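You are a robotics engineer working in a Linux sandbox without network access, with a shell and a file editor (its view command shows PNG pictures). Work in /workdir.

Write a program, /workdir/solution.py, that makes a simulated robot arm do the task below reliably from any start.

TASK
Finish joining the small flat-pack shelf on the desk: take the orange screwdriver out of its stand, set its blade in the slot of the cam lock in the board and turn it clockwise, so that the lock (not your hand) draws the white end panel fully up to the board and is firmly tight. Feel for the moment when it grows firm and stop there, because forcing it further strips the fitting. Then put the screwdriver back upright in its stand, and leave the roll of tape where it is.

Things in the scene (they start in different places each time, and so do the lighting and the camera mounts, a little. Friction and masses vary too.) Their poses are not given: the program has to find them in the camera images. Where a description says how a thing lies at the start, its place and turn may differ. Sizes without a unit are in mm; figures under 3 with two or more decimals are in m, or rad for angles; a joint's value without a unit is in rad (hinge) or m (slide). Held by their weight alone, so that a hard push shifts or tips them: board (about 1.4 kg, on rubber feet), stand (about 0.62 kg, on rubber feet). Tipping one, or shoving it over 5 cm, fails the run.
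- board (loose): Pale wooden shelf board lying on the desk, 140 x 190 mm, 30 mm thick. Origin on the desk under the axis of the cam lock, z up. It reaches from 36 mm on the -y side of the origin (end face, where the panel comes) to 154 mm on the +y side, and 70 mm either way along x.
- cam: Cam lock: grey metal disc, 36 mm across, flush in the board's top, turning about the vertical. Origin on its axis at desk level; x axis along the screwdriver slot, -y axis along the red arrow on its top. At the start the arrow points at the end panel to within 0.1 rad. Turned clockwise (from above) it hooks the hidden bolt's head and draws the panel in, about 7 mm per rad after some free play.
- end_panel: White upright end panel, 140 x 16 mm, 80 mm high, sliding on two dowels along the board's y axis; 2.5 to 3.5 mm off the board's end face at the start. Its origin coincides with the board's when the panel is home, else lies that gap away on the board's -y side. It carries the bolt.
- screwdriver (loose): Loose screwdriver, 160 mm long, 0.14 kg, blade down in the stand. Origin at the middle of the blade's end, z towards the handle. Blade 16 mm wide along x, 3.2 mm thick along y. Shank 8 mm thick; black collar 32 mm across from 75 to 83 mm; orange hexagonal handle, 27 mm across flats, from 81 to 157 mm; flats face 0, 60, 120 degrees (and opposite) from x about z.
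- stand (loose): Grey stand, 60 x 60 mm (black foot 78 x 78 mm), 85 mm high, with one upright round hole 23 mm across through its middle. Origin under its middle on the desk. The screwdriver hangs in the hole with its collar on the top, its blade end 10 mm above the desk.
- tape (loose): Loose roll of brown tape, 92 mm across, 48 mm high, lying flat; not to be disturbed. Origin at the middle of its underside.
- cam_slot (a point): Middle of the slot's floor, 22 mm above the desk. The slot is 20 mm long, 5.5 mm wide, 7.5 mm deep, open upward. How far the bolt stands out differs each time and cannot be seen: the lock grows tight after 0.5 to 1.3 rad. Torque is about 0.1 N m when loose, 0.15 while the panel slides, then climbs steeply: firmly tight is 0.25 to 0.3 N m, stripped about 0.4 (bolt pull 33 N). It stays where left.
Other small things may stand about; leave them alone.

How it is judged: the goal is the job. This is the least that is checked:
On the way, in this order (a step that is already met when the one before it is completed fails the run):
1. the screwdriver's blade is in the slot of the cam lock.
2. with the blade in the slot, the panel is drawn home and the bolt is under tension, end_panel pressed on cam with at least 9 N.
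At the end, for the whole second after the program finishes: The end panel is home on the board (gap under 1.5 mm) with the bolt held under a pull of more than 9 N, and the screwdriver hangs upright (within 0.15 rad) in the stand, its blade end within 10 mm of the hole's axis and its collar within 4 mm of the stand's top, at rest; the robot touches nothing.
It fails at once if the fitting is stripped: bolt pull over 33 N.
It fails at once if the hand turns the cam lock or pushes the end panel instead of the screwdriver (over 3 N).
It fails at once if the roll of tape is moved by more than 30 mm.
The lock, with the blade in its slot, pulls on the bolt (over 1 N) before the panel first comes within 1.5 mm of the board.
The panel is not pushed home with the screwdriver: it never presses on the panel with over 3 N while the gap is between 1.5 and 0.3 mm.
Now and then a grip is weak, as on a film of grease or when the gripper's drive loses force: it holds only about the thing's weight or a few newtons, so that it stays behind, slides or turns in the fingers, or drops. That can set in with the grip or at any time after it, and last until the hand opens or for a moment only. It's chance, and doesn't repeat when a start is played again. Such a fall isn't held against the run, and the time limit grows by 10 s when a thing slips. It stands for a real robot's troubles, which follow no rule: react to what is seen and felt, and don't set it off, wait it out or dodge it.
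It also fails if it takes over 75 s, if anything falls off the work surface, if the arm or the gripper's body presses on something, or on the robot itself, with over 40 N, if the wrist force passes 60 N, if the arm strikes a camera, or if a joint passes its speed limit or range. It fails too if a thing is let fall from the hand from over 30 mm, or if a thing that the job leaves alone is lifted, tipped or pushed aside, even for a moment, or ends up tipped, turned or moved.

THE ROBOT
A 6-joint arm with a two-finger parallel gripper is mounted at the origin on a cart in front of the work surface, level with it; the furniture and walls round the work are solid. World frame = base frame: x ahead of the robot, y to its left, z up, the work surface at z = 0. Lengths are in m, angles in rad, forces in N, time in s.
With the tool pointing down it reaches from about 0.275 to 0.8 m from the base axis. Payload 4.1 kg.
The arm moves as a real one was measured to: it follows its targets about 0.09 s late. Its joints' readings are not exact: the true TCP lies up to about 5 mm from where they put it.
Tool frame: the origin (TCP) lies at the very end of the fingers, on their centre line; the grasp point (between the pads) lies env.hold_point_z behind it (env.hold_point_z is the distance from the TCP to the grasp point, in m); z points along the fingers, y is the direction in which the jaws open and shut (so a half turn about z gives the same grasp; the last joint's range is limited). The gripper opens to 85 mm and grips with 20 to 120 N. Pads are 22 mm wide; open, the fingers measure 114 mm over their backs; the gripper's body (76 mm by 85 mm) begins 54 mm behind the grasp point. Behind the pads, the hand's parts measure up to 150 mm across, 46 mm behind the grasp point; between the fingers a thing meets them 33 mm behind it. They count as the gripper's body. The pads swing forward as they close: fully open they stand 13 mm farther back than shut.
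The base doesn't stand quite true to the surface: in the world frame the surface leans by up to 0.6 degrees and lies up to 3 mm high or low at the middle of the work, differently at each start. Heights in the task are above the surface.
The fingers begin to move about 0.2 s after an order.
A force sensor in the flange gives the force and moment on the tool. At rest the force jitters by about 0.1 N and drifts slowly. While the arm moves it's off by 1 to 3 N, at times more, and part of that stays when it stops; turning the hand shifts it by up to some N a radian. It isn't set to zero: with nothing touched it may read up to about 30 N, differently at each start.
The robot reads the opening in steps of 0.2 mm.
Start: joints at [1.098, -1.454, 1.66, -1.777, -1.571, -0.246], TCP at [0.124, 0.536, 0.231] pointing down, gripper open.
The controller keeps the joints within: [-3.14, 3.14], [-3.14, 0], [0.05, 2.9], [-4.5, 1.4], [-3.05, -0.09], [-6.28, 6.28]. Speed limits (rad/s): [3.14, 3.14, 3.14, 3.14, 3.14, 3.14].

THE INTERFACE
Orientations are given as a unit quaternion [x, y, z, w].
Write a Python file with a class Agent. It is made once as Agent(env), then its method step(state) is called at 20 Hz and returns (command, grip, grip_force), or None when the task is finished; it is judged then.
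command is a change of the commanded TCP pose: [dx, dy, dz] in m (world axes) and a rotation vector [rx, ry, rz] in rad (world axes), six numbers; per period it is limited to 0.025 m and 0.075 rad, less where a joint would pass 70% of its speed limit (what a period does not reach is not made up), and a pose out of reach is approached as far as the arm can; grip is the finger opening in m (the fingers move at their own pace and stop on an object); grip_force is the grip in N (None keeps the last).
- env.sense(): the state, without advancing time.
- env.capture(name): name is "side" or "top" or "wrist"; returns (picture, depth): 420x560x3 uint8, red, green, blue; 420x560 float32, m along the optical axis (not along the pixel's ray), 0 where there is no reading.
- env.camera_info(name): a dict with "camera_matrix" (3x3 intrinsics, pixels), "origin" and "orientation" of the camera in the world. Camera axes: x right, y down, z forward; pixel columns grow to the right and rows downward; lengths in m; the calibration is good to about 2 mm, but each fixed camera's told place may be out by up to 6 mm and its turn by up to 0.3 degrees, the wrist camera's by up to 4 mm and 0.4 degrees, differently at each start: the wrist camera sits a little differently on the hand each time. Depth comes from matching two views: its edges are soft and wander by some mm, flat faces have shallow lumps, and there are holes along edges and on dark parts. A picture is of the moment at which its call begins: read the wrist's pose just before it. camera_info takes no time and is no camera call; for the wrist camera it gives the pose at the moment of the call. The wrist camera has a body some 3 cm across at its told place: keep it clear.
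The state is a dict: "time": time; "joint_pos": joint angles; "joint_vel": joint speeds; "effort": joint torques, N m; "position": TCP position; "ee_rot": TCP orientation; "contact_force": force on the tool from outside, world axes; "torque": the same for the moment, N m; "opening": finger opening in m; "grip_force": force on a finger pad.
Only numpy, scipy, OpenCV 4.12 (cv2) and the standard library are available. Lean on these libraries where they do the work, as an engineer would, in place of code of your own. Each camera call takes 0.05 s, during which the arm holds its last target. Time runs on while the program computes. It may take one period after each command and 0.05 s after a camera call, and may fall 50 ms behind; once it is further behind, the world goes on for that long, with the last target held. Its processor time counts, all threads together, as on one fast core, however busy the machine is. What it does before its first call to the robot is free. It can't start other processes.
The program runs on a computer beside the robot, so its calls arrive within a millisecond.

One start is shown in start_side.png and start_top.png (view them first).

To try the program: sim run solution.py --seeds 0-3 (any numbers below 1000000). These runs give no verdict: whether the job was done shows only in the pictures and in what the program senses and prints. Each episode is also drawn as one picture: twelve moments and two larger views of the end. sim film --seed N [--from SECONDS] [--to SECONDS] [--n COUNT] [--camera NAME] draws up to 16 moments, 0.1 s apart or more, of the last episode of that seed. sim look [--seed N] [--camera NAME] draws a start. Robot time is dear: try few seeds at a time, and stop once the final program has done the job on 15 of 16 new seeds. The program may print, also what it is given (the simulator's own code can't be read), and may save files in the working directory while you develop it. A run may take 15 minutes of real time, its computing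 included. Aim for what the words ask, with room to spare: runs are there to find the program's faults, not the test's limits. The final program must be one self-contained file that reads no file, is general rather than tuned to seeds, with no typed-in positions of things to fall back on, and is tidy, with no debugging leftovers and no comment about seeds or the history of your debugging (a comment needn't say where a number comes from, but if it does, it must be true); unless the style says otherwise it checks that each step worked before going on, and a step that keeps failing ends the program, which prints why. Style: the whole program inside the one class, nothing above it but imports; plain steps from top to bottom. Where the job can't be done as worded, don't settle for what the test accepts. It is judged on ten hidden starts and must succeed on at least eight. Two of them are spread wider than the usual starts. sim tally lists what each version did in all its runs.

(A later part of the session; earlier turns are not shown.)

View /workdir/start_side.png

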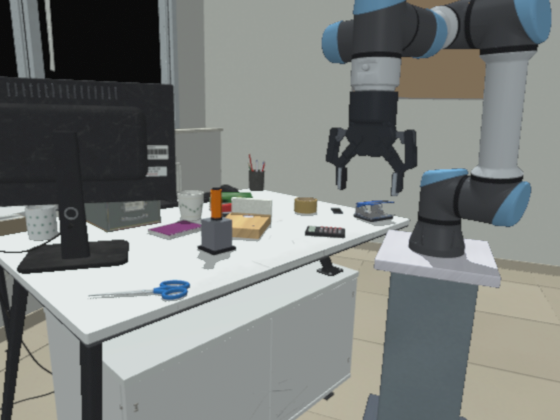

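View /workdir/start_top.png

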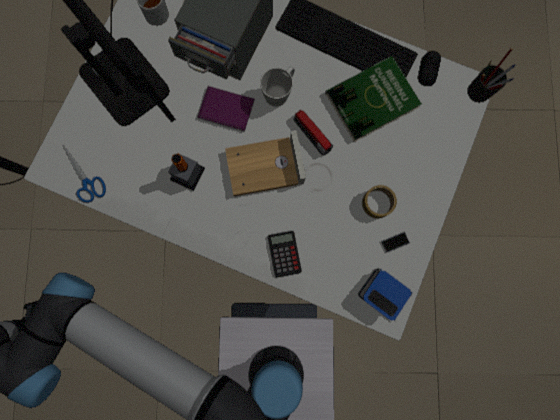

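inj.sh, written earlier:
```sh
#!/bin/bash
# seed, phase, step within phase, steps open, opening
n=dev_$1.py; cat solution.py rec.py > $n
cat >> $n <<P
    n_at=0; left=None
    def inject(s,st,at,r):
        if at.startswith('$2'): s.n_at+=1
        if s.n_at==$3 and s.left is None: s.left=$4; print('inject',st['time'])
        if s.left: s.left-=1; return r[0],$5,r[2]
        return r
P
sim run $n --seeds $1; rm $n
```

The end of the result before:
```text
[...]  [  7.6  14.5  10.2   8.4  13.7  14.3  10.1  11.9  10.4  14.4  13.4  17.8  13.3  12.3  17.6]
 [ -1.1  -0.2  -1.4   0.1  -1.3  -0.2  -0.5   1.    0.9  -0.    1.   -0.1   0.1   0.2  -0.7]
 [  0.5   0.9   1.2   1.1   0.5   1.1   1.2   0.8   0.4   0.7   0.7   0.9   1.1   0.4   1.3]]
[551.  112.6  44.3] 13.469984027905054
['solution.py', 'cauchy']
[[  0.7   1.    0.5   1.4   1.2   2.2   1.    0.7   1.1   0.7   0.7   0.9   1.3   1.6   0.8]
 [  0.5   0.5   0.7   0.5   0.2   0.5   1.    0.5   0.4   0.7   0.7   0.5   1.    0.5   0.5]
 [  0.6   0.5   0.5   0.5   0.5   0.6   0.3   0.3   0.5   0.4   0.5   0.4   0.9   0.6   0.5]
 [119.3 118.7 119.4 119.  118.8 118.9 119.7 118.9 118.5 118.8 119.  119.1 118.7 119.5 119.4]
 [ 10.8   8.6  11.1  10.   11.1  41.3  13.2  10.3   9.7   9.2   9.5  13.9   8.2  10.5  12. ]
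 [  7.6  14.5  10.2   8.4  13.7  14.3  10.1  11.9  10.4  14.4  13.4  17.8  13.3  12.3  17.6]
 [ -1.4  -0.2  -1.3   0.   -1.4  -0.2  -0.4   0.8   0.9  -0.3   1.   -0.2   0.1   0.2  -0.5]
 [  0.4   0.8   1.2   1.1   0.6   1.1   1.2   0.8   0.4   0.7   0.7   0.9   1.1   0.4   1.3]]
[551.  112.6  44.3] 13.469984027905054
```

```bash
cd /workdir; mv d/* old/; ./inj.sh 102 aim_blade 8 8 0.04 | cut -c1-600;  ./inj.sh 103 put_back 45 8 0.04 | cut -c1-600; awk 'length>120' solution.py; python3 -m pyflakes solution.py
```

```text
seed 102: ran (65.72 s, 0.07 s of it while the program computed)
  peaks (forces smoothed over 0.04 s; joint_speed as a share of its limit): {'wrist_N': 12.61, 'joint_speed': 0.54}
  printed:
    inject 14.4
    Setback at 15.2 s: the tool has left the fingers
    grip [0.488 0.115 0.047] [ 0.64 -0.77 -0.04] [array([0.56322814, 0.02456732, 0.03585911]), np.float64(2.2615439081273605), np.float64(0.5558367191816345)]
    Turned 1.38 rad, to 0.275 N m
    Gap at the panel: 0.8 mm
    0.0: 0.1:calibrate_over_cam 7.3:take_tool 14.1:aim_blade 15.2:recover 16.0:recover/search_tool 17.8:recover/pick_up 24.8:recover/put_back 31.5:recover/put_back/seat_tool 37.0:take_tool 41.1:aim_blade 44.8:insert_blade 46.6:tighten 54.2:put_back 58.3:put_back/seat_tool 62.3:check_panel
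    12.3:-1.0,-0.3,119.6 12.3:-1.1,0.0,117.4 13.1:-1.4,0.2,117.5 13.9:-1.2,-0.1,117.6 23.3:105.9,-0.7,56.0 25.7:105.4,0.6,58.7 29.6:105.1,-0.8,59.4 31.4:105.0,-0.7,59.5 39.4:-0.9,-0.3,117.8 39.4:-0.8,-0.3,118.0 40.1:-0.9,-0.3,118.2 41.0:-0.8,-0.3,117.9 42.2:-0.3,-0.2,117.8 43.3:-0.4,-0.1,117.7 44.7:-1.1,-0.2,118.2 46.5:-0.9,-0.4,118.2 53.3:-0.5,0.1,117.6 54.1:-0.2,0.2,117.2 54.9:-1.0,0.1,117.7 56.6:-1.0,-0.3,118.1 58.2:-0.9,-0.3,118.1
    log d/r21643915.pkl
seed 102 drawn, picture: /workdir/pics/film_40_102.png
1 run
seed 103: ran (47.81 s, 0.26 s of it while the program computed)
  peaks (forces smoothed over 0.04 s; joint_speed as a share of its limit): {'wrist_N': 2.95, 'joint_speed': 0.57}
  printed:
    Turned 1.36 rad, to 0.275 N m
    inject 31.8583
    Setback at 32.5 s: cannot see the handle
    Setback at 39.0 s: cannot see the screwdriver
    Setback at 41.5 s: cannot see the screwdriver
    Setback at 44.0 s: cannot see the screwdriver
    Setback at 46.5 s: cannot see the screwdriver
    Giving up: the job failed 5 times
    0.0: 0.1:calibrate_over_cam 6.8:take_tool 15.1:aim_blade 20.0:insert_blade 21.8:tighten 29.6:put_back 32.6:recover 33.4:recover/search_tool 39.1:recover 39.9:recover/search_tool 41.6:recover 42.4:recover/search_tool 44.1:recover 44.9:recover/search_tool
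    13.3:-0.8,0.3,118.5 13.3:-1.0,0.2,118.2 14.0:-1.0,0.3,118.1 14.9:-1.8,0.2,118.3 17.3:-1.2,0.6,118.1 18.4:-1.2,0.4,118.4 19.9:-1.4,0.2,118.2 21.7:-1.6,0.4,118.2 28.8:-1.6,0.2,118.1 29.5:-1.3,0.3,118.1 30.3:-1.2,0.3,118.4
    log d/r21838312.pkl
seed 103 drawn, picture: /workdir/pics/film_41_103.png
1 run
```

```bash
cd /workdir; sim film --seed 103 --from 31.8 --to 35 --n 12 --camera top
```

View /workdir/pics/film_41_103.png

```text
picture: /workdir/pics/part_2_103.png
```

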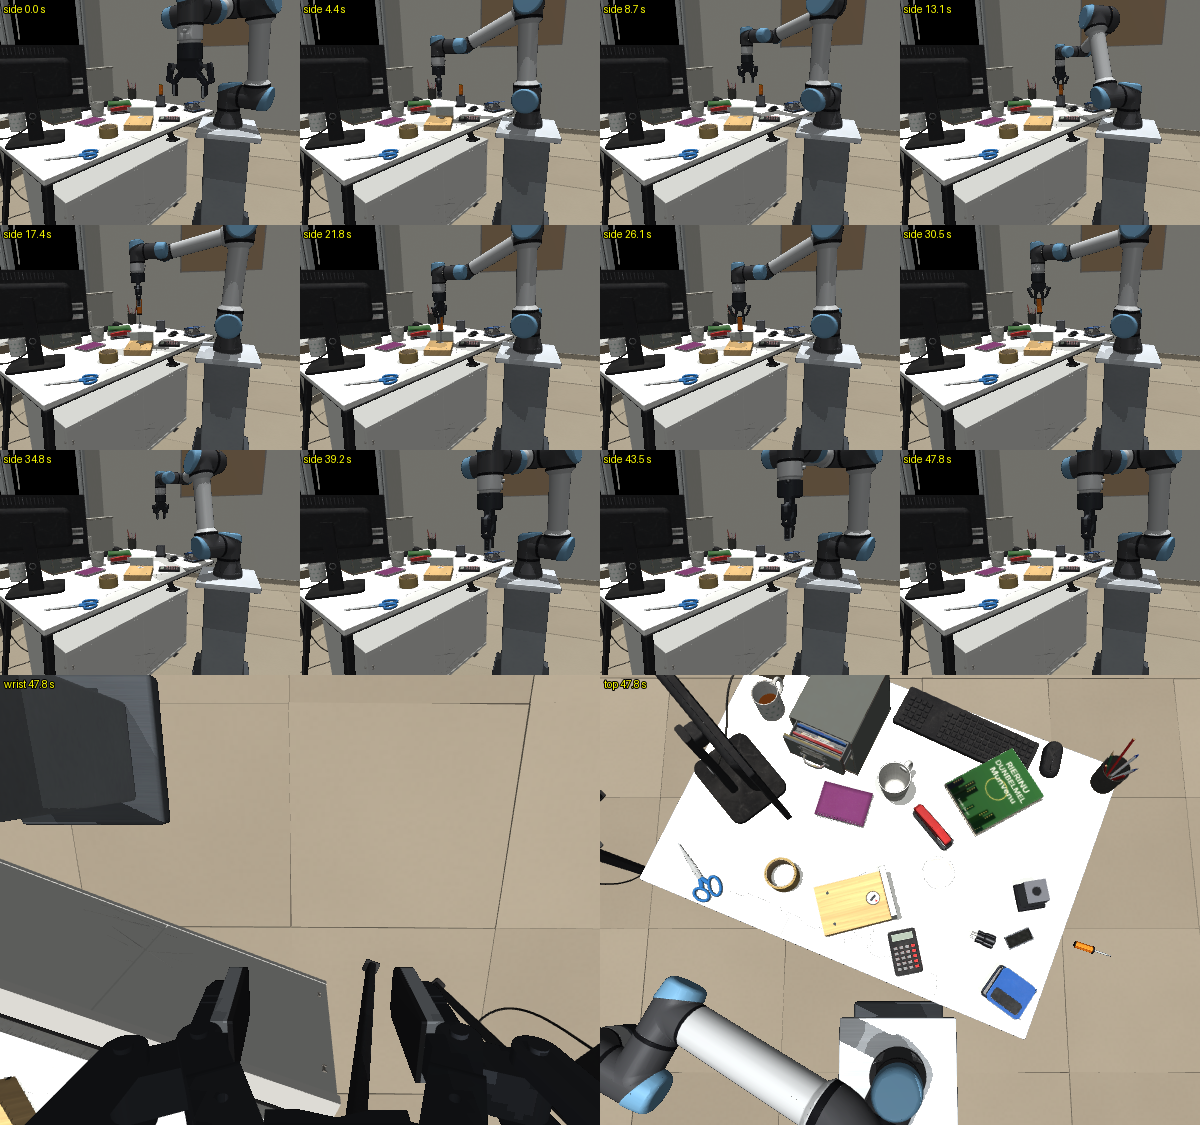

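```bash
cd /workdir; sed -n 1,395p solution.py
```

```text
from types import SimpleNamespace

import cv2
import numpy as np
from scipy import ndimage, optimize
from scipy.spatial.transform import Rotation


class Agent:
    """Tightens the shelf's cam lock with the screwdriver ("the tool"); job() lists the steps.

    Each step is a generator of arm commands and raises RuntimeError when its check fails.
    The hand's pose is a position, a yaw (the side the wrist camera is on) and a pitch about
    the jaws' axis. "Tip" is the end of the blade.
    """

    DT = 0.05
    UP = np.array([0.0, 0.0, 1.0])
    ATTEMPTS = 5
    TIGHT = 0.27    # N m at which the turn stops; the arm's lag adds a little
    REACH = 0.118   # from the TCP to the tip in the working grip
    COLLAR = 0.075  # from the tip to the collar's underside
    CARRY = 0.125   # height of the tip on its way over the desk
    OPEN = 0.055    # finger opening round the handle
    WORK_YAW = 4.0  # middle of the yaws used over the cam lock: camera towards the robot and its right

    def __init__(self, env):
        self.env = env
        self.state = None
        self.start = None                        # where the TCP began, out of the top camera's way
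        self.pos = self.yaw = self.pitch = None  # the hand's commanded pose
        self.grip = self.OPEN
        self.holding = self.tight = False
        self.cam = self.board_yaw = None         # middle of the cam lock's top, and the board's rough turn
        self.stand = self.hole = None            # middle of the stand's top: best guess, and seen close up
        self.tip = self.mount = None             # the tool's tip and rotation in the hand's frame
        self.tip_bias = 0.0                      # error of fit_tool along the held tool
        self.camera_shift = np.zeros(3)          # correction of the wrist camera's place on the hand
        self.free_readings, self.zero = [], None  # force readings with nothing touched, and the fit to them
        self.plan = self.job()

    def step(self, state):
        self.state = state
        try:
            return next(self.plan), self.grip, 80.0
        except StopIteration:
            return None
        except RuntimeError as why:
            print("Giving up:", why)
            return None

    # ---- The job ----

    def job(self):
        self.start = self.pos = self.state["position"].copy()
        self.yaw, self.pitch = self.heading(Rotation.from_quat(self.state["ee_rot"])), 0.0
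        self.survey()
        yield from self.calibrate_over_cam()
        for attempt in range(self.ATTEMPTS):
            try:
                if attempt:
                    yield from self.recover()
                if not self.tight:
                    yield from self.take_tool()
                    yield from self.aim_blade()
                    yield from self.insert_blade()
                    yield from self.tighten()
                    yield from self.put_back()
                yield from self.check_panel()
                return
            except RuntimeError as why:
                print(f"Setback at {self.state['time']:.1f} s: {why}")
        raise RuntimeError(f"the job failed {self.ATTEMPTS} times")

    def survey(self):
        """Finds the cam lock and the stand roughly, with the top camera."""
        view = self.look("top")
        wood = (view.warm > 0.085) & (view.red < 0.18) & (view.z > 0.01) & (view.z < 0.055)
        wood = ndimage.binary_opening(ndimage.binary_closing(wood), iterations=2)
        board = self.largest(wood, 1500, "the board")
        outline = cv2.convexHull(cv2.findNonZero(np.uint8(board)))
        inside = cv2.fillConvexPoly(np.zeros(board.shape, np.uint8), outline, 1) > 0
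        grey = ndimage.binary_closing(inside & (view.warm < np.median(view.warm[board]) / 2))
        cam = self.largest(ndimage.binary_opening(grey, iterations=2), 30, "the cam lock")
        self.cam = np.r_[np.nanmedian(view.points[cam], 0)[:2], np.nanmedian(view.z[board])]
        self.stand = np.r_[self.spot_handle(view, (view.warm > 0.09) & (view.z > 0.09))[:2], 0.085]

    def calibrate_over_cam(self):
        """Sights the cam lock before and after a half turn of the hand, which shows the wrist camera's error."""
        yaws, sights = self.WORK_YAW + np.array([-np.pi / 2, np.pi / 2]), []
        yield from self.move([*self.cam[:2], 0.24], yaws[0], speed=0.45, settle=0)
        for yaw in yaws:
            yield from self.move(self.cam + 0.125 * self.UP, yaw)
            view = self.look()
            sights.append(self.find_cam(view))
        self.cam = np.mean(sights, 0)
        self.camera_shift[:2] = view.hand.inv().apply(self.cam - sights[1])[:2]
        self.board_yaw = self.find_slot(view, sights[1])

    def take_tool(self):
        """Grips two flats of the handle and lifts the tool out of the stand."""
        yield from self.go_over(self.stand, self.facing_base())
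        view = self.look()
        tip, rotation = self.fit_tool(view, self.stand - self.COLLAR * self.UP, Rotation.identity())
        if self.hole is None:
            top = view.z[self.within(view, tip, 0.045, 0.07, 0.1)]
            if len(top) < 300:
                raise RuntimeError("cannot see the stand")
            self.hole = self.stand = np.r_[(tip + rotation.apply(self.COLLAR * self.UP))[:2], np.median(top)]
        hold = np.r_[(tip + rotation.apply(0.13 * self.UP))[:2], self.hole[2] - self.COLLAR + self.REACH]
        yaw = self.nearest(self.heading(rotation) + np.pi / 2, self.yaw, np.pi / 3)
        yield from self.move(hold + 0.07 * self.UP, yaw, settle=0)
        yield from self.move(hold, speed=0.15, settle=0.1)
        yield from self.close_on(np.r_[tip[:2], hold[2] - self.REACH], rotation)
        self.tip_bias += np.clip(self.tip[2] - self.REACH, -0.002, 0.002)
        self.tip, self.mount = self.tool_in_hand(self.look())
        yield from self.move(self.pos + 0.03 * self.UP, speed=0.12, settle=0.1)
        self.check_grip(self.look())
        yield from self.move_tip([*self.tip_place()[:2], self.CARRY], speed=0.2, settle=0.1)
        self.check_grip(self.look())

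    def aim_blade(self):
        """Measures the blade against the wood beside the cam lock, then lines it up over the slot."""
        beside = self.cam + Rotation.from_euler("z", self.board_yaw).apply([0, 0.055, 0])
        yield from self.move_tip([*beside[:2], self.CARRY], self.board_yaw + np.pi, settle=0)
        self.check_grip(self.look())
        yield from self.move_tip(beside + 0.015 * self.UP, speed=0.2)
        view = self.look()
        self.check_grip(view)
        self.cam = self.find_cam(view)
        self.fit_blade(view)
        turn = self.find_slot(view, self.cam) - self.heading(view.hand * self.mount)
        yaw = self.nearest(self.yaw + turn, self.WORK_YAW, np.pi)
        yield from self.move_tip(self.cam + 0.01 * self.UP, yaw, settle=0)
        yield from self.move_tip(self.cam + 0.002 * self.UP, speed=0.05)
        view = self.look()
        self.check_grip(view)
        self.cam = self.find_cam(view)

    def insert_blade(self):
        """Feels down to the slot's floor, trying to either side if the blade lands on the rim."""
        across = (self.hand(self.yaw) * self.mount).apply([0, 1, 0])
        for offset in (0, 0.001, -0.001, 0.002, -0.002):
            yield from self.move_tip(self.cam + offset * across + 0.0015 * self.UP, speed=0.03, settle=0.1)
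            yield from self.tare()
            yield from self.lower(self.cam[2] - 0.0068, 0.007)
            self.check_grip(self.look())
            if self.tip_place()[2] < self.cam[2] - 0.005:
                return
            yield from self.move(self.pos + 0.003 * self.UP, settle=0)
        raise RuntimeError("the blade does not enter the slot")

    def tighten(self):
        """Turns clockwise about the blade, more slowly as the torque nears TIGHT, then takes the load off."""
        start, centre, opening = self.yaw, self.tip_place(), self.state["opening"]
        torques, firm, fault = [], 0, None
        while firm < 6 and not fault:
            force, moment = np.split(self.wrench(), 2)
            torques.append(moment[2] - np.cross(self.tip_place() - self.pos, force)[2])
            torque = np.mean(torques[-3:])
            firm = firm + 1 if torque > self.TIGHT - (0.015 if firm else 0) else 0  # periods it has stayed firm
            yaw = self.yaw - (0 if firm else np.clip(2.0 * (self.TIGHT - torque), 0.06, 0.3) * self.DT)
            centre += self.give_way(force)
            yield self.order(centre - self.hand(yaw).apply(self.tip), yaw)
            if start - self.yaw > 1.8:
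                fault = "the lock does not grow tight"
            if self.state["opening"] > opening + 0.001 or self.state["grip_force"] < 30:
                fault = "the handle turns in the fingers"
        self.tight = fault is None
        print(f"Turned {start - self.yaw:.2f} rad, to {torque:.3f} N m")
        yield from self.move_tip(centre, self.yaw + 0.13, settle=0.1)
        if fault:
            raise RuntimeError(fault)
        self.check_grip(self.look())
        yield from self.move(self.pos + 0.015 * self.UP, speed=0.05, settle=0.1)
        self.check_grip(self.look())

    def put_back(self):
        """Carries the tool to the stand, upright however it lies in the hand, and feeds it into the hole."""
        yield from self.move(self.pos + (self.CARRY - self.tip_place()[2]) * self.UP, speed=0.2, settle=0)
        yield from self.hover_over_hole(self.CARRY - self.hole[2])
        for offset in 0.004 * np.array([[0, 0, 0], [1, 0, 0], [-1, 0, 0], [0, 1, 0], [0, -1, 0]]):
            yield from self.hover_over_hole(0.005, offset)
            yield from self.tare()
            yield from self.lower(self.hole[2] - 0.008, 0.015)
            self.tip, self.mount = self.tool_in_hand(self.look())
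            if self.tip_place()[2] < self.hole[2] - 0.005:
                yield from self.seat_tool()
                return
            yield from self.move(self.pos + 0.008 * self.UP, settle=0)
        raise RuntimeError("the blade does not enter the stand")

    def hover_over_hole(self, height, offset=0.0):
        self.tip, self.mount = self.tool_in_hand(self.look())
        axis = self.mount.apply(self.UP)
        pitch = np.arctan2(axis[0], -axis[2])
        yaw = self.facing_base()
        if abs(pitch) > 0.3:  # lean the hand towards the middle of the desk
            yaw += 1.35 * np.sign(self.hole[1]) - np.pi * (pitch > 0)
        elif abs(pitch) < 0.05:
            pitch = 0.0
        yield from self.move_tip(self.hole + offset + height * self.UP, yaw, pitch, settle=0.3 if pitch else 0.1)

    def seat_tool(self):
        """Lowers the collar on to the stand, lets go and checks that the tool hangs there."""
        seat = self.hole[2] - self.COLLAR
        yield from self.lower(seat + 0.005, 0.045, limit=5)
        yield from self.lower(seat - 0.003, 0.008)
        if self.tip_place()[2] > seat + 0.01:
            self.check_grip(self.look())
            raise RuntimeError("the tool sticks in the stand")
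        yield from self.let_go()
        yield from self.go_over(self.hole, self.facing_base())
        if not self.in_stand(*self.fit_tool(self.look(), self.hole - self.COLLAR * self.UP, Rotation.identity())):
            raise RuntimeError("the tool does not hang in the stand")

    def check_panel(self):
        """Measures the gap from the depth of the panel's inner face."""
        yield from self.go_over(self.cam, self.board_yaw + 2.1)  # the camera on the board's side of the panel
        view = self.look()
        cam = self.find_cam(view)
        face = view.points[self.within(view, cam, 0.07, cam[2] + 0.012, cam[2] + 0.036)][:, :2]
        if len(face) < 100:
            raise RuntimeError("cannot see the panel")
        dx, dy, x, y = cv2.fitLine(np.float32(face), cv2.DIST_HUBER, 0.001, 1e-4, 1e-4).ravel()
        gap = abs(([x, y] - cam[:2]) @ [-dy, dx]) - 0.036
        print(f"Gap at the panel: {1000 * gap:.1f} mm")
        if gap > 0.002:  # the depth image shows the gap about 0.5 mm too wide
            self.tight = False
            raise RuntimeError("the panel is not home")

    # ---- After a setback ----

    def recover(self):
        """Gets the tool back into the stand from wherever it is, so that the job can go on afresh."""
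        self.holding = False
        yield from self.wait(0.3)
        if self.grip == 0 and self.state["opening"] > 0.022:
            self.holding = True
            self.tip, self.mount = self.tool_in_hand(self.look())
            tip = self.tip_place()
            if np.linalg.norm((tip - self.hole)[:2]) < 0.012 and tip[2] < self.hole[2] - 0.005:
                yield from self.tare()
                yield from self.seat_tool()
                return
            if np.linalg.norm((tip - self.cam)[:2]) < 0.006 and tip[2] < self.cam[2] - 0.003:
                yield from self.regrip_in_slot()
        else:
            yield from self.let_go()
            tip, rotation, views = yield from self.search_tool()
            if self.hole is None or self.in_stand(tip, rotation):
                return
            yield from self.pick_up(tip, rotation, views)
        yield from self.put_back()

    def regrip_in_slot(self):
        """Takes a fresh grip while the slot carries the tool."""
        tip, rotation = self.tip_place(), self.hand(self.yaw) * self.mount
        self.holding, self.grip = False, 0.034
        yield from self.move([*self.pos[:2], tip[2] + self.REACH], speed=0.1, settle=0.1)
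        yield from self.close_on(tip, rotation)
        yield from self.move(self.pos + 0.015 * self.UP, speed=0.05, settle=0)

    def search_tool(self):
        """Returns the pose of the tool, which may have fallen, and wrist views of its surroundings."""
        yield from self.move([*self.pos[:2], 0.28], pitch=0.0, settle=0.6)
        wide = self.look()
        try:
            spot = self.spot_handle(wide, wide.orange & (wide.red > 0.14))
        except RuntimeError:
            yield from self.move(self.start, np.pi)
            top = self.look("top")
            spot = self.spot_handle(top, top.orange)
            yield from self.move([*self.pos[:2], 0.28], settle=0)
        yield from self.move([*spot[:2], max(0.21, spot[2] + 0.11)], np.arctan2(spot[1], spot[0]) + np.pi)
        view = self.look()
        near = view.orange & (np.linalg.norm(view.points - spot, axis=2) < 0.09)
        skin = view.points[self.largest(near, 300, "the handle")]
        middle = np.median(skin, 0)
        axis = self.UP if middle[2] > 0.1 else np.linalg.svd(skin - middle, full_matrices=False)[2][0]
        tip, rotation = self.fit_tool(view, middle - 0.12 * axis, Rotation.align_vectors(axis, self.UP)[0])

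        # The handle looks the same from both ends: the blade is at the lower one, or where a thin ridge shows.
        radius, along = self.about_tool(view, tip, rotation)
        ridge = (radius < 0.006).astype(int) - ((radius > 0.008) & (radius < 0.014))
        ahead, behind = (ridge[abs(along - shank) < 0.03].sum() for shank in (0.035, 0.205))
        rise = rotation.apply(self.UP)[2]
        if rise < -0.6 or (rise < 0.6 and behind > ahead):
            tip, rotation = tip + rotation.apply(0.24 * self.UP), rotation * Rotation.from_euler("x", np.pi)
        return *self.fit_tool(view, tip, rotation), [wide, view]

    def choose_grip(self, tip, rotation, views):
        """Returns the hand's pose for a grip across a fallen tool's handle that is clear of the things round it."""
        cell, heights = 0.003, np.full((241, 241), -0.1)

        def cells(points):
            return tuple(np.clip((points[:, :2] - tip[:2]) / cell + 120.5, 0, 240).astype(int).T)

        for view in views:
            radius, along = self.about_tool(view, tip, rotation)
            fingers = ndimage.maximum_filter(view.distance < 0.19, 21)
            points = view.points[~fingers & ((radius > 0.022) | (abs(along - 0.08) > 0.09))]
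            np.maximum.at(heights, cells(points), points[:, 2])
        heights = ndimage.grey_dilation(ndimage.grey_opening(heights, 2), 3)
        hand = np.vstack([np.mgrid[box].reshape(3, -1).T for box in (  # fingers, links, body and camera, in mm
            np.s_[-11:11:4j, 22:36:3j, -45:0:8j], np.s_[-11:11:4j, -36:-22:3j, -45:0:8j],
            np.s_[-20:20:5j, -66:66:12j, -100:-45:6j], np.s_[-40:40:9j, -45:45:9j, -220:-72:12j],
            np.s_[40:100:6j, -30:30:6j, -170:-120:5j])]) / 1000

        axis = rotation.apply(self.UP)
        lean, grips = np.arccos(axis[2]), []
        # slant: the angle off the working grip, positive with the camera on the cap's side
        for slant in (-1.05, 1.05, -0.8, 0.8, 1.3):
            yaw = np.arctan2(axis[1], axis[0]) + np.pi * (slant < 0)
            if lean < 0.4:
                yaw = self.nearest(self.heading(rotation) + np.pi / 2, yaw, np.pi / 3)
            pitch = -np.sign(slant) * max(0.0, lean - abs(slant))
            for along in (0.122, 0.135, 0.11, 0.1) if abs(slant) > 1 else (0.122, 0.135):
                hold = tip + along * axis + self.hand(yaw, pitch).apply(0.008 * self.UP)
                parts = hold + self.hand(yaw, pitch).apply(hand)
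                overlap = np.max(heights[cells(parts)] - parts[:, 2])
                grips.append((max(overlap, 0.003), hold, self.nearest(yaw, 1.8, 2 * np.pi), pitch))
        overlap, *pose = min(grips, key=lambda grip: grip[0])
        if overlap > 0.012:
            raise RuntimeError("there is no room to grip the fallen tool")
        return pose

    def pick_up(self, tip, rotation, views):
        hold, yaw, pitch = self.choose_grip(tip, rotation, views)
        self.grip, self.tip = 0.044, np.zeros(3)
        yield from self.move([*hold[:2], max(0.17, hold[2] + 0.07)], yaw, pitch)
        yield from self.tare()
        yield from self.lower(hold[2] + 0.025, 0.06, limit=6)
        yield from self.lower(hold[2], 0.025)
        if self.pos[2] > hold[2] + 0.012:
            raise RuntimeError("something keeps the hand from the fallen tool")
        yield from self.wait(0.15)
        if self.wrench()[2] > 3:  # leave room: the fingers swing forward as they close
            yield from self.move(self.pos + 0.004 * self.UP, settle=0)
        yield from self.close_on(tip, rotation)
        yield from self.move(self.pos + 0.02 * self.UP, speed=0.08, settle=0)
        yield from self.move([*self.pos[:2], 0.23], settle=0)

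    # ---- Holding the tool ----

    def close_on(self, tip, rotation):
        self.grip = 0.0
        yield from self.wait(0.7)
        if not 0.022 < self.state["opening"] < 0.034:
            raise RuntimeError("the fingers did not close on the handle")
        self.holding = True
        hand = self.hand(self.yaw, self.pitch)
        self.tip, self.mount = hand.inv().apply(tip - self.pos), hand.inv() * rotation
        self.tip, self.mount = self.tool_in_hand(self.look())

    def let_go(self):
        self.holding, self.grip = False, self.OPEN
        yield from self.wait(0.5)

    def check_grip(self, view):
        tip, _ = self.tool_in_hand(view)
        if np.linalg.norm(tip - self.tip) > 0.004:
            raise RuntimeError("the tool has slid in the fingers")

    def tip_place(self):
        return self.pos + self.hand(self.yaw, self.pitch).apply(self.tip)

    def in_stand(self, tip, rotation):
        offset = tip + self.COLLAR * self.UP - self.hole
        upright = rotation.apply(self.UP)[2] > np.cos(0.12)
        return upright and np.linalg.norm(offset[:2]) < 0.01 and -0.007 < offset[2] < 0.003

    # ---- Moving ----

    @staticmethod
    def hand(yaw, pitch=0.0):
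        return Rotation.from_euler("ZXY", [yaw, np.pi, pitch])

    @staticmethod
    def heading(rotation):
        x, y, _ = rotation.apply([1, 0, 0])
        return np.arctan2(y, x)

    @staticmethod
    def nearest(angle, wanted, period):
        return angle + period * np.round((wanted - angle) / period)

    def facing_base(self):
        """The yaw at the stand that keeps the wrist camera on the robot's side, away from the desk's tall things."""
        return np.arctan2(self.stand[1], self.stand[0]) + np.pi

    def order(self, pos, yaw, pitch=0.0):
        """Returns the command that takes the target to this pose."""
        if self.holding and self.state["opening"] < 0.022:
            raise RuntimeError("the tool has left the fingers")
```

```bash
cd /workdir; sed -i 's/"""Feels down to the slot.s floor, trying to either side if the blade lands on the rim."""/"""Lowers the blade nearly to the slot'"'"'s floor, trying to either side if it lands on the rim."""/; s/\bskin\b/patch/g' solution.py; grep -n "nearly\|patch\|dbg\|seed" solution.py; sim run solution.py --seeds 2000-2015 > final.txt; grep -v drawn final.txt | sed 's/(forces smoothed.*limit)//' | grep -v printed:
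```

```text
141:        """Lowers the blade nearly to the slot's floor, trying to either side if it lands on the rim."""
278:        patch = view.points[self.largest(near, 300, "the handle")]
279:        middle = np.median(patch, 0)
280:        axis = self.UP if middle[2] > 0.1 else np.linalg.svd(patch - middle, full_matrices=False)[2][0]
531:        """Returns a rough point on the handle: the middle of the largest likely patch within reach."""
534:        patch = self.largest(cv2.blur(np.float32(likely), (3, 3)) > 0.6, least, "the screwdriver")
535:        return np.median(view.points[patch & likely], 0)
seed 2000: ran (39.45 s, 0.3 s of it while the program computed)
  peaks : {'wrist_N': 6.43, 'joint_speed': 0.55}
    Turned 1.41 rad, to 0.287 N m
    Gap at the panel: 0.0 mm
seed 2001: ran (47.2 s)
  peaks : {'wrist_N': 9.86, 'joint_speed': 0.52}
    Setback at 13.6 s: the tool has slid in the fingers
    Turned 1.20 rad, to 0.285 N m
    Gap at the panel: -0.0 mm
seed 2002: ran (36.98 s, 0.13 s of it while the program computed)
  peaks : {'wrist_N': 8.42, 'joint_speed': 0.49}
    Turned 0.93 rad, to 0.291 N m
    Gap at the panel: 0.5 mm
seed 2003: ran (41.31 s, 0.06 s of it while the program computed)
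  peaks : {'wrist_N': 13.12, 'joint_speed': 0.53}
    Turned 1.43 rad, to 0.278 N m
    Gap at the panel: -0.2 mm
seed 2004: ran (39.11 s, 0.31 s of it while the program computed)
  peaks : {'wrist_N': 9.28, 'joint_speed': 0.55}
    Turned 1.15 rad, to 0.282 N m
    Gap at the panel: 0.5 mm
seed 2005: ran (37.21 s, 0.16 s of it while the program computed)
  peaks : {'wrist_N': 10.31, 'joint_speed': 0.5}
    Turned 0.91 rad, to 0.287 N m
    Gap at the panel: 0.6 mm
seed 2006: ran (37.8 s, 0.15 s of it while the program computed)
  peaks : {'wrist_N': 12.69, 'joint_speed': 0.54}
    Turned 0.96 rad, to 0.283 N m
    Gap at the panel: 0.7 mm
seed 2007: ran (38.45 s, 0.2 s of it while the program computed)
  peaks : {'wrist_N': 13.32, 'joint_speed': 0.5}
    Turned 1.00 rad, to 0.281 N m
    Gap at the panel: 0.9 mm
seed 2008: ran (40.04 s, 0.29 s of it while the program computed)
  peaks : {'wrist_N': 5.96, 'joint_speed': 0.54}
    Turned 1.39 rad, to 0.288 N m
    Gap at the panel: 0.5 mm
seed 2009: ran (38.6 s, 0.15 s of it while the program computed)
  peaks : {'wrist_N': 7.72, 'joint_speed': 0.56}
    Turned 1.20 rad, to 0.281 N m
    Gap at the panel: 0.4 mm
seed 2010: ran (39.76 s, 0.26 s of it while the program computed)
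  peaks : {'wrist_N': 9.4, 'joint_speed': 0.53}
    Turned 1.04 rad, to 0.293 N m
    Gap at the panel: 0.5 mm
seed 2011: ran (39.43 s, 0.17 s of it while the program computed)
  peaks : {'wrist_N': 12.46, 'joint_speed': 0.54}
    Turned 0.95 rad, to 0.288 N m
    Gap at the panel: 0.3 mm
seed 2012: ran (39.17 s, 0.07 s of it while the program computed)
  peaks : {'wrist_N': 8.49, 'joint_speed': 0.55}
    Turned 1.12 rad, to 0.273 N m
    Gap at the panel: 0.2 mm
seed 2013: ran (38.85 s)
  peaks : {'wrist_N': 12.29, 'joint_speed': 0.54}
    Turned 1.30 rad, to 0.279 N m
    Gap at the panel: 0.6 mm
seed 2014: ran (38.26 s, 0.11 s of it while the program computed)
  peaks : {'wrist_N': 9.6, 'joint_speed': 0.53}
    Turned 1.15 rad, to 0.277 N m
    Gap at the panel: 0.8 mm
seed 2015: ran (39.82 s, 0.37 s of it while the program computed)
  peaks : {'wrist_N': 10.81, 'joint_speed': 0.51}
    Turned 1.19 rad, to 0.282 N m
    Gap at the panel: 0.4 mm
16 run
```

```bash
cd /workdir; python3 - <<'E'
import cv2,numpy as np,re
fs=re.findall(r'picture: (\S+)',open('final.txt').read()); T=[]
for f in fs:
    im=cv2.imread(f); T.append(np.hstack([cv2.resize(im[700:1000,170:450],(210,225)),cv2.resize(im[675:1075,660:1110],(253,225),interpolation=cv2.INTER_AREA)]))
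cv2.imwrite('m.png',np.vstack([np.hstack(T[k:k+4]) for k in range(0,16,4)]))
E
sim film --seed 2001 --from 12 --to 17 --n 8 --camera wrist; sim tally | tail -8
```

View /workdir/m.png

View /workdir/pics/part_3_2001.png

```text
picture: /workdir/pics/part_3_2001.png
version 11, dev_6.py: 1 runs, on seeds 6; peak wrist force 8 N, highest fall 0 mm, largest shift of a thing to be left alone 0 mm
version 12, dev.py: 12 runs, on seeds 100-111; peak wrist force 14 N, highest fall 0 mm, largest shift of a thing to be left alone 0 mm
version 13, dev_101.py: 1 runs, on seeds 101; peak wrist force 8 N, highest fall 40 mm, largest shift of a thing to be left alone 0 mm
version 14, dev_102.py: 1 runs, on seeds 102; peak wrist force 4 N, highest fall 76 mm, largest shift of a thing to be left alone 0 mm
version 15, dev_103.py: 1 runs, on seeds 103; peak wrist force 8 N, highest fall 0 mm, largest shift of a thing to be left alone 0 mm
version 16, dev_102.py: 1 runs, on seeds 102; peak wrist force 13 N, highest fall 58 mm, largest shift of a thing to be left alone 0 mm
version 17, dev_103.py: 1 runs, on seeds 103; peak wrist force 3 N, highest fall 976 mm, largest shift of a thing to be left alone 0 mm
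version 18, solution.py as it stands: 16 runs, on seeds 2000-2015; peak wrist force 13 N, highest fall 0 mm, largest shift of a thing to be left alone 0 mm
```

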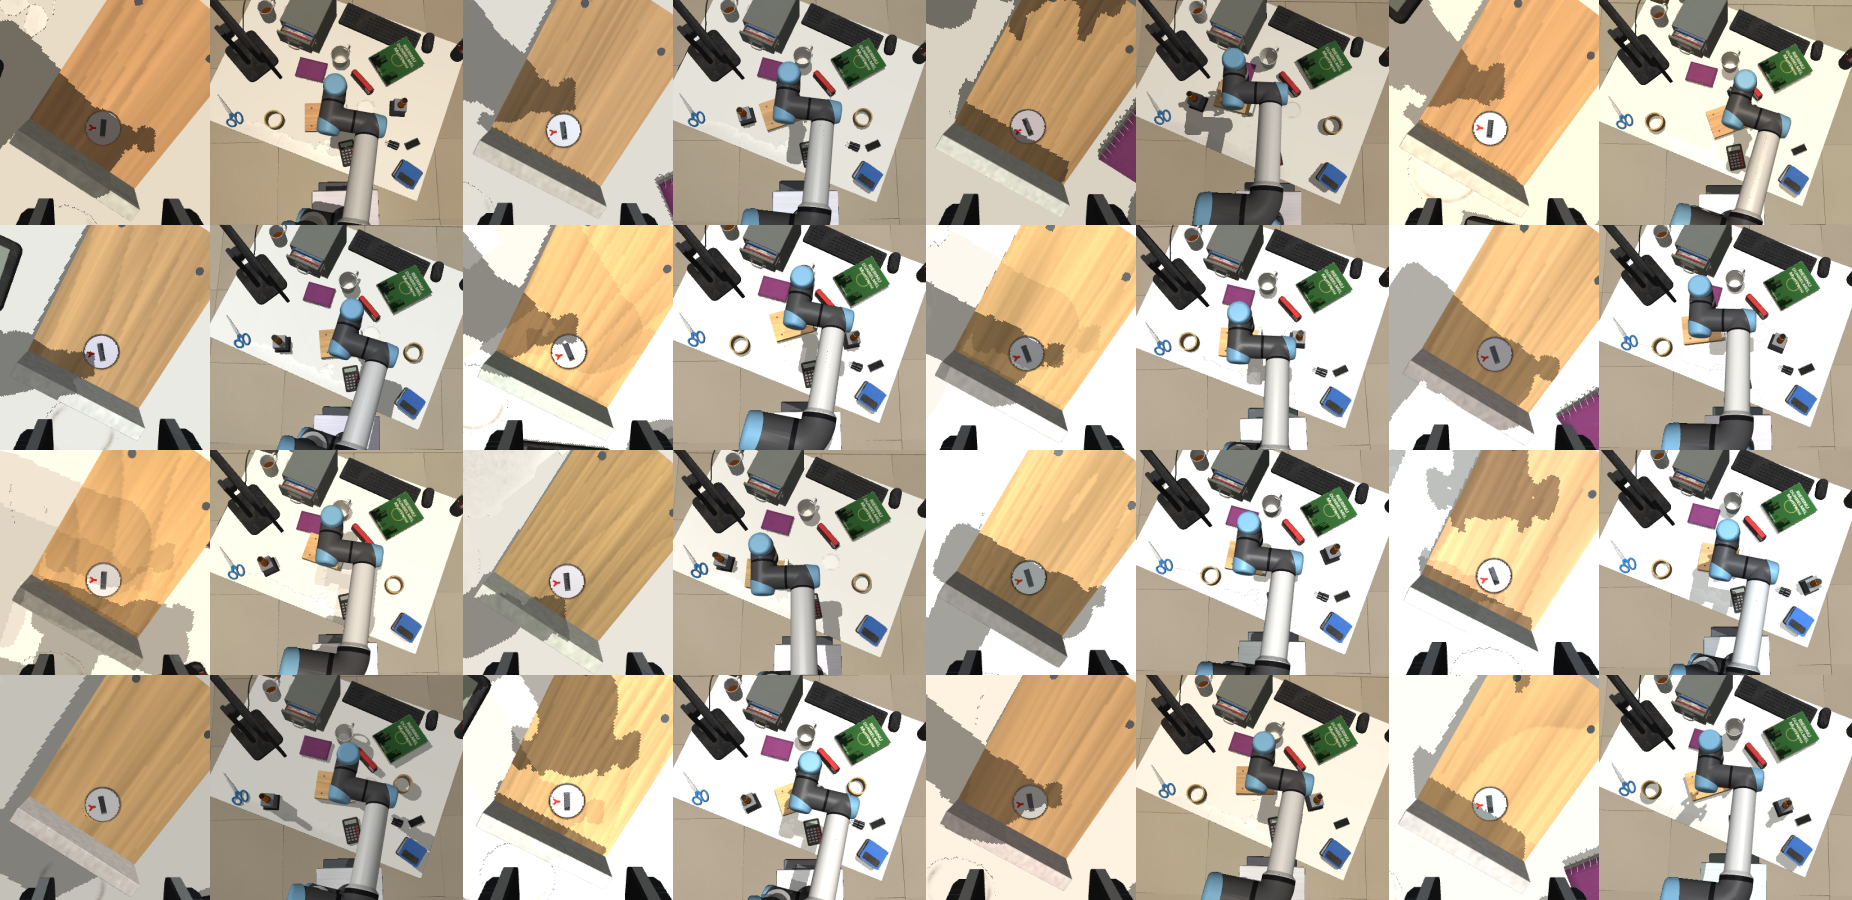

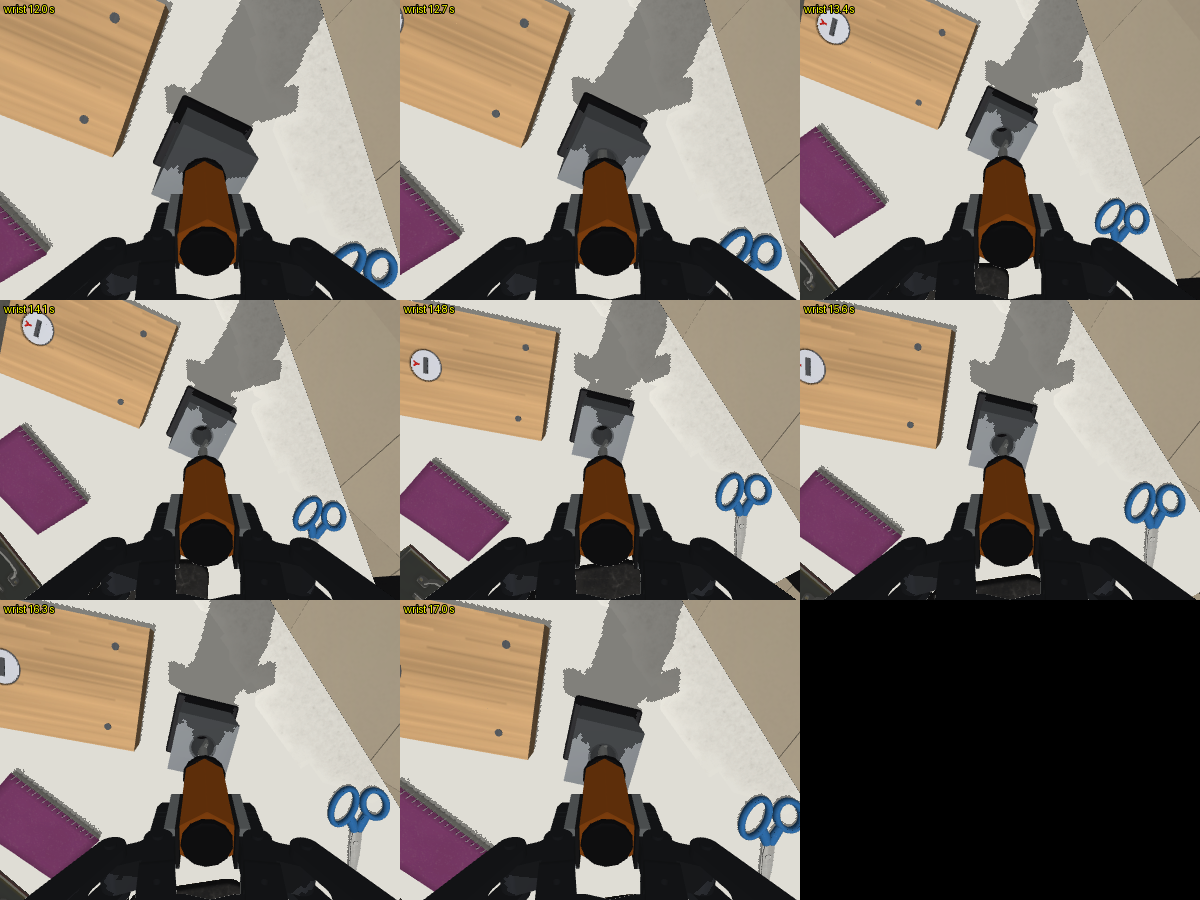

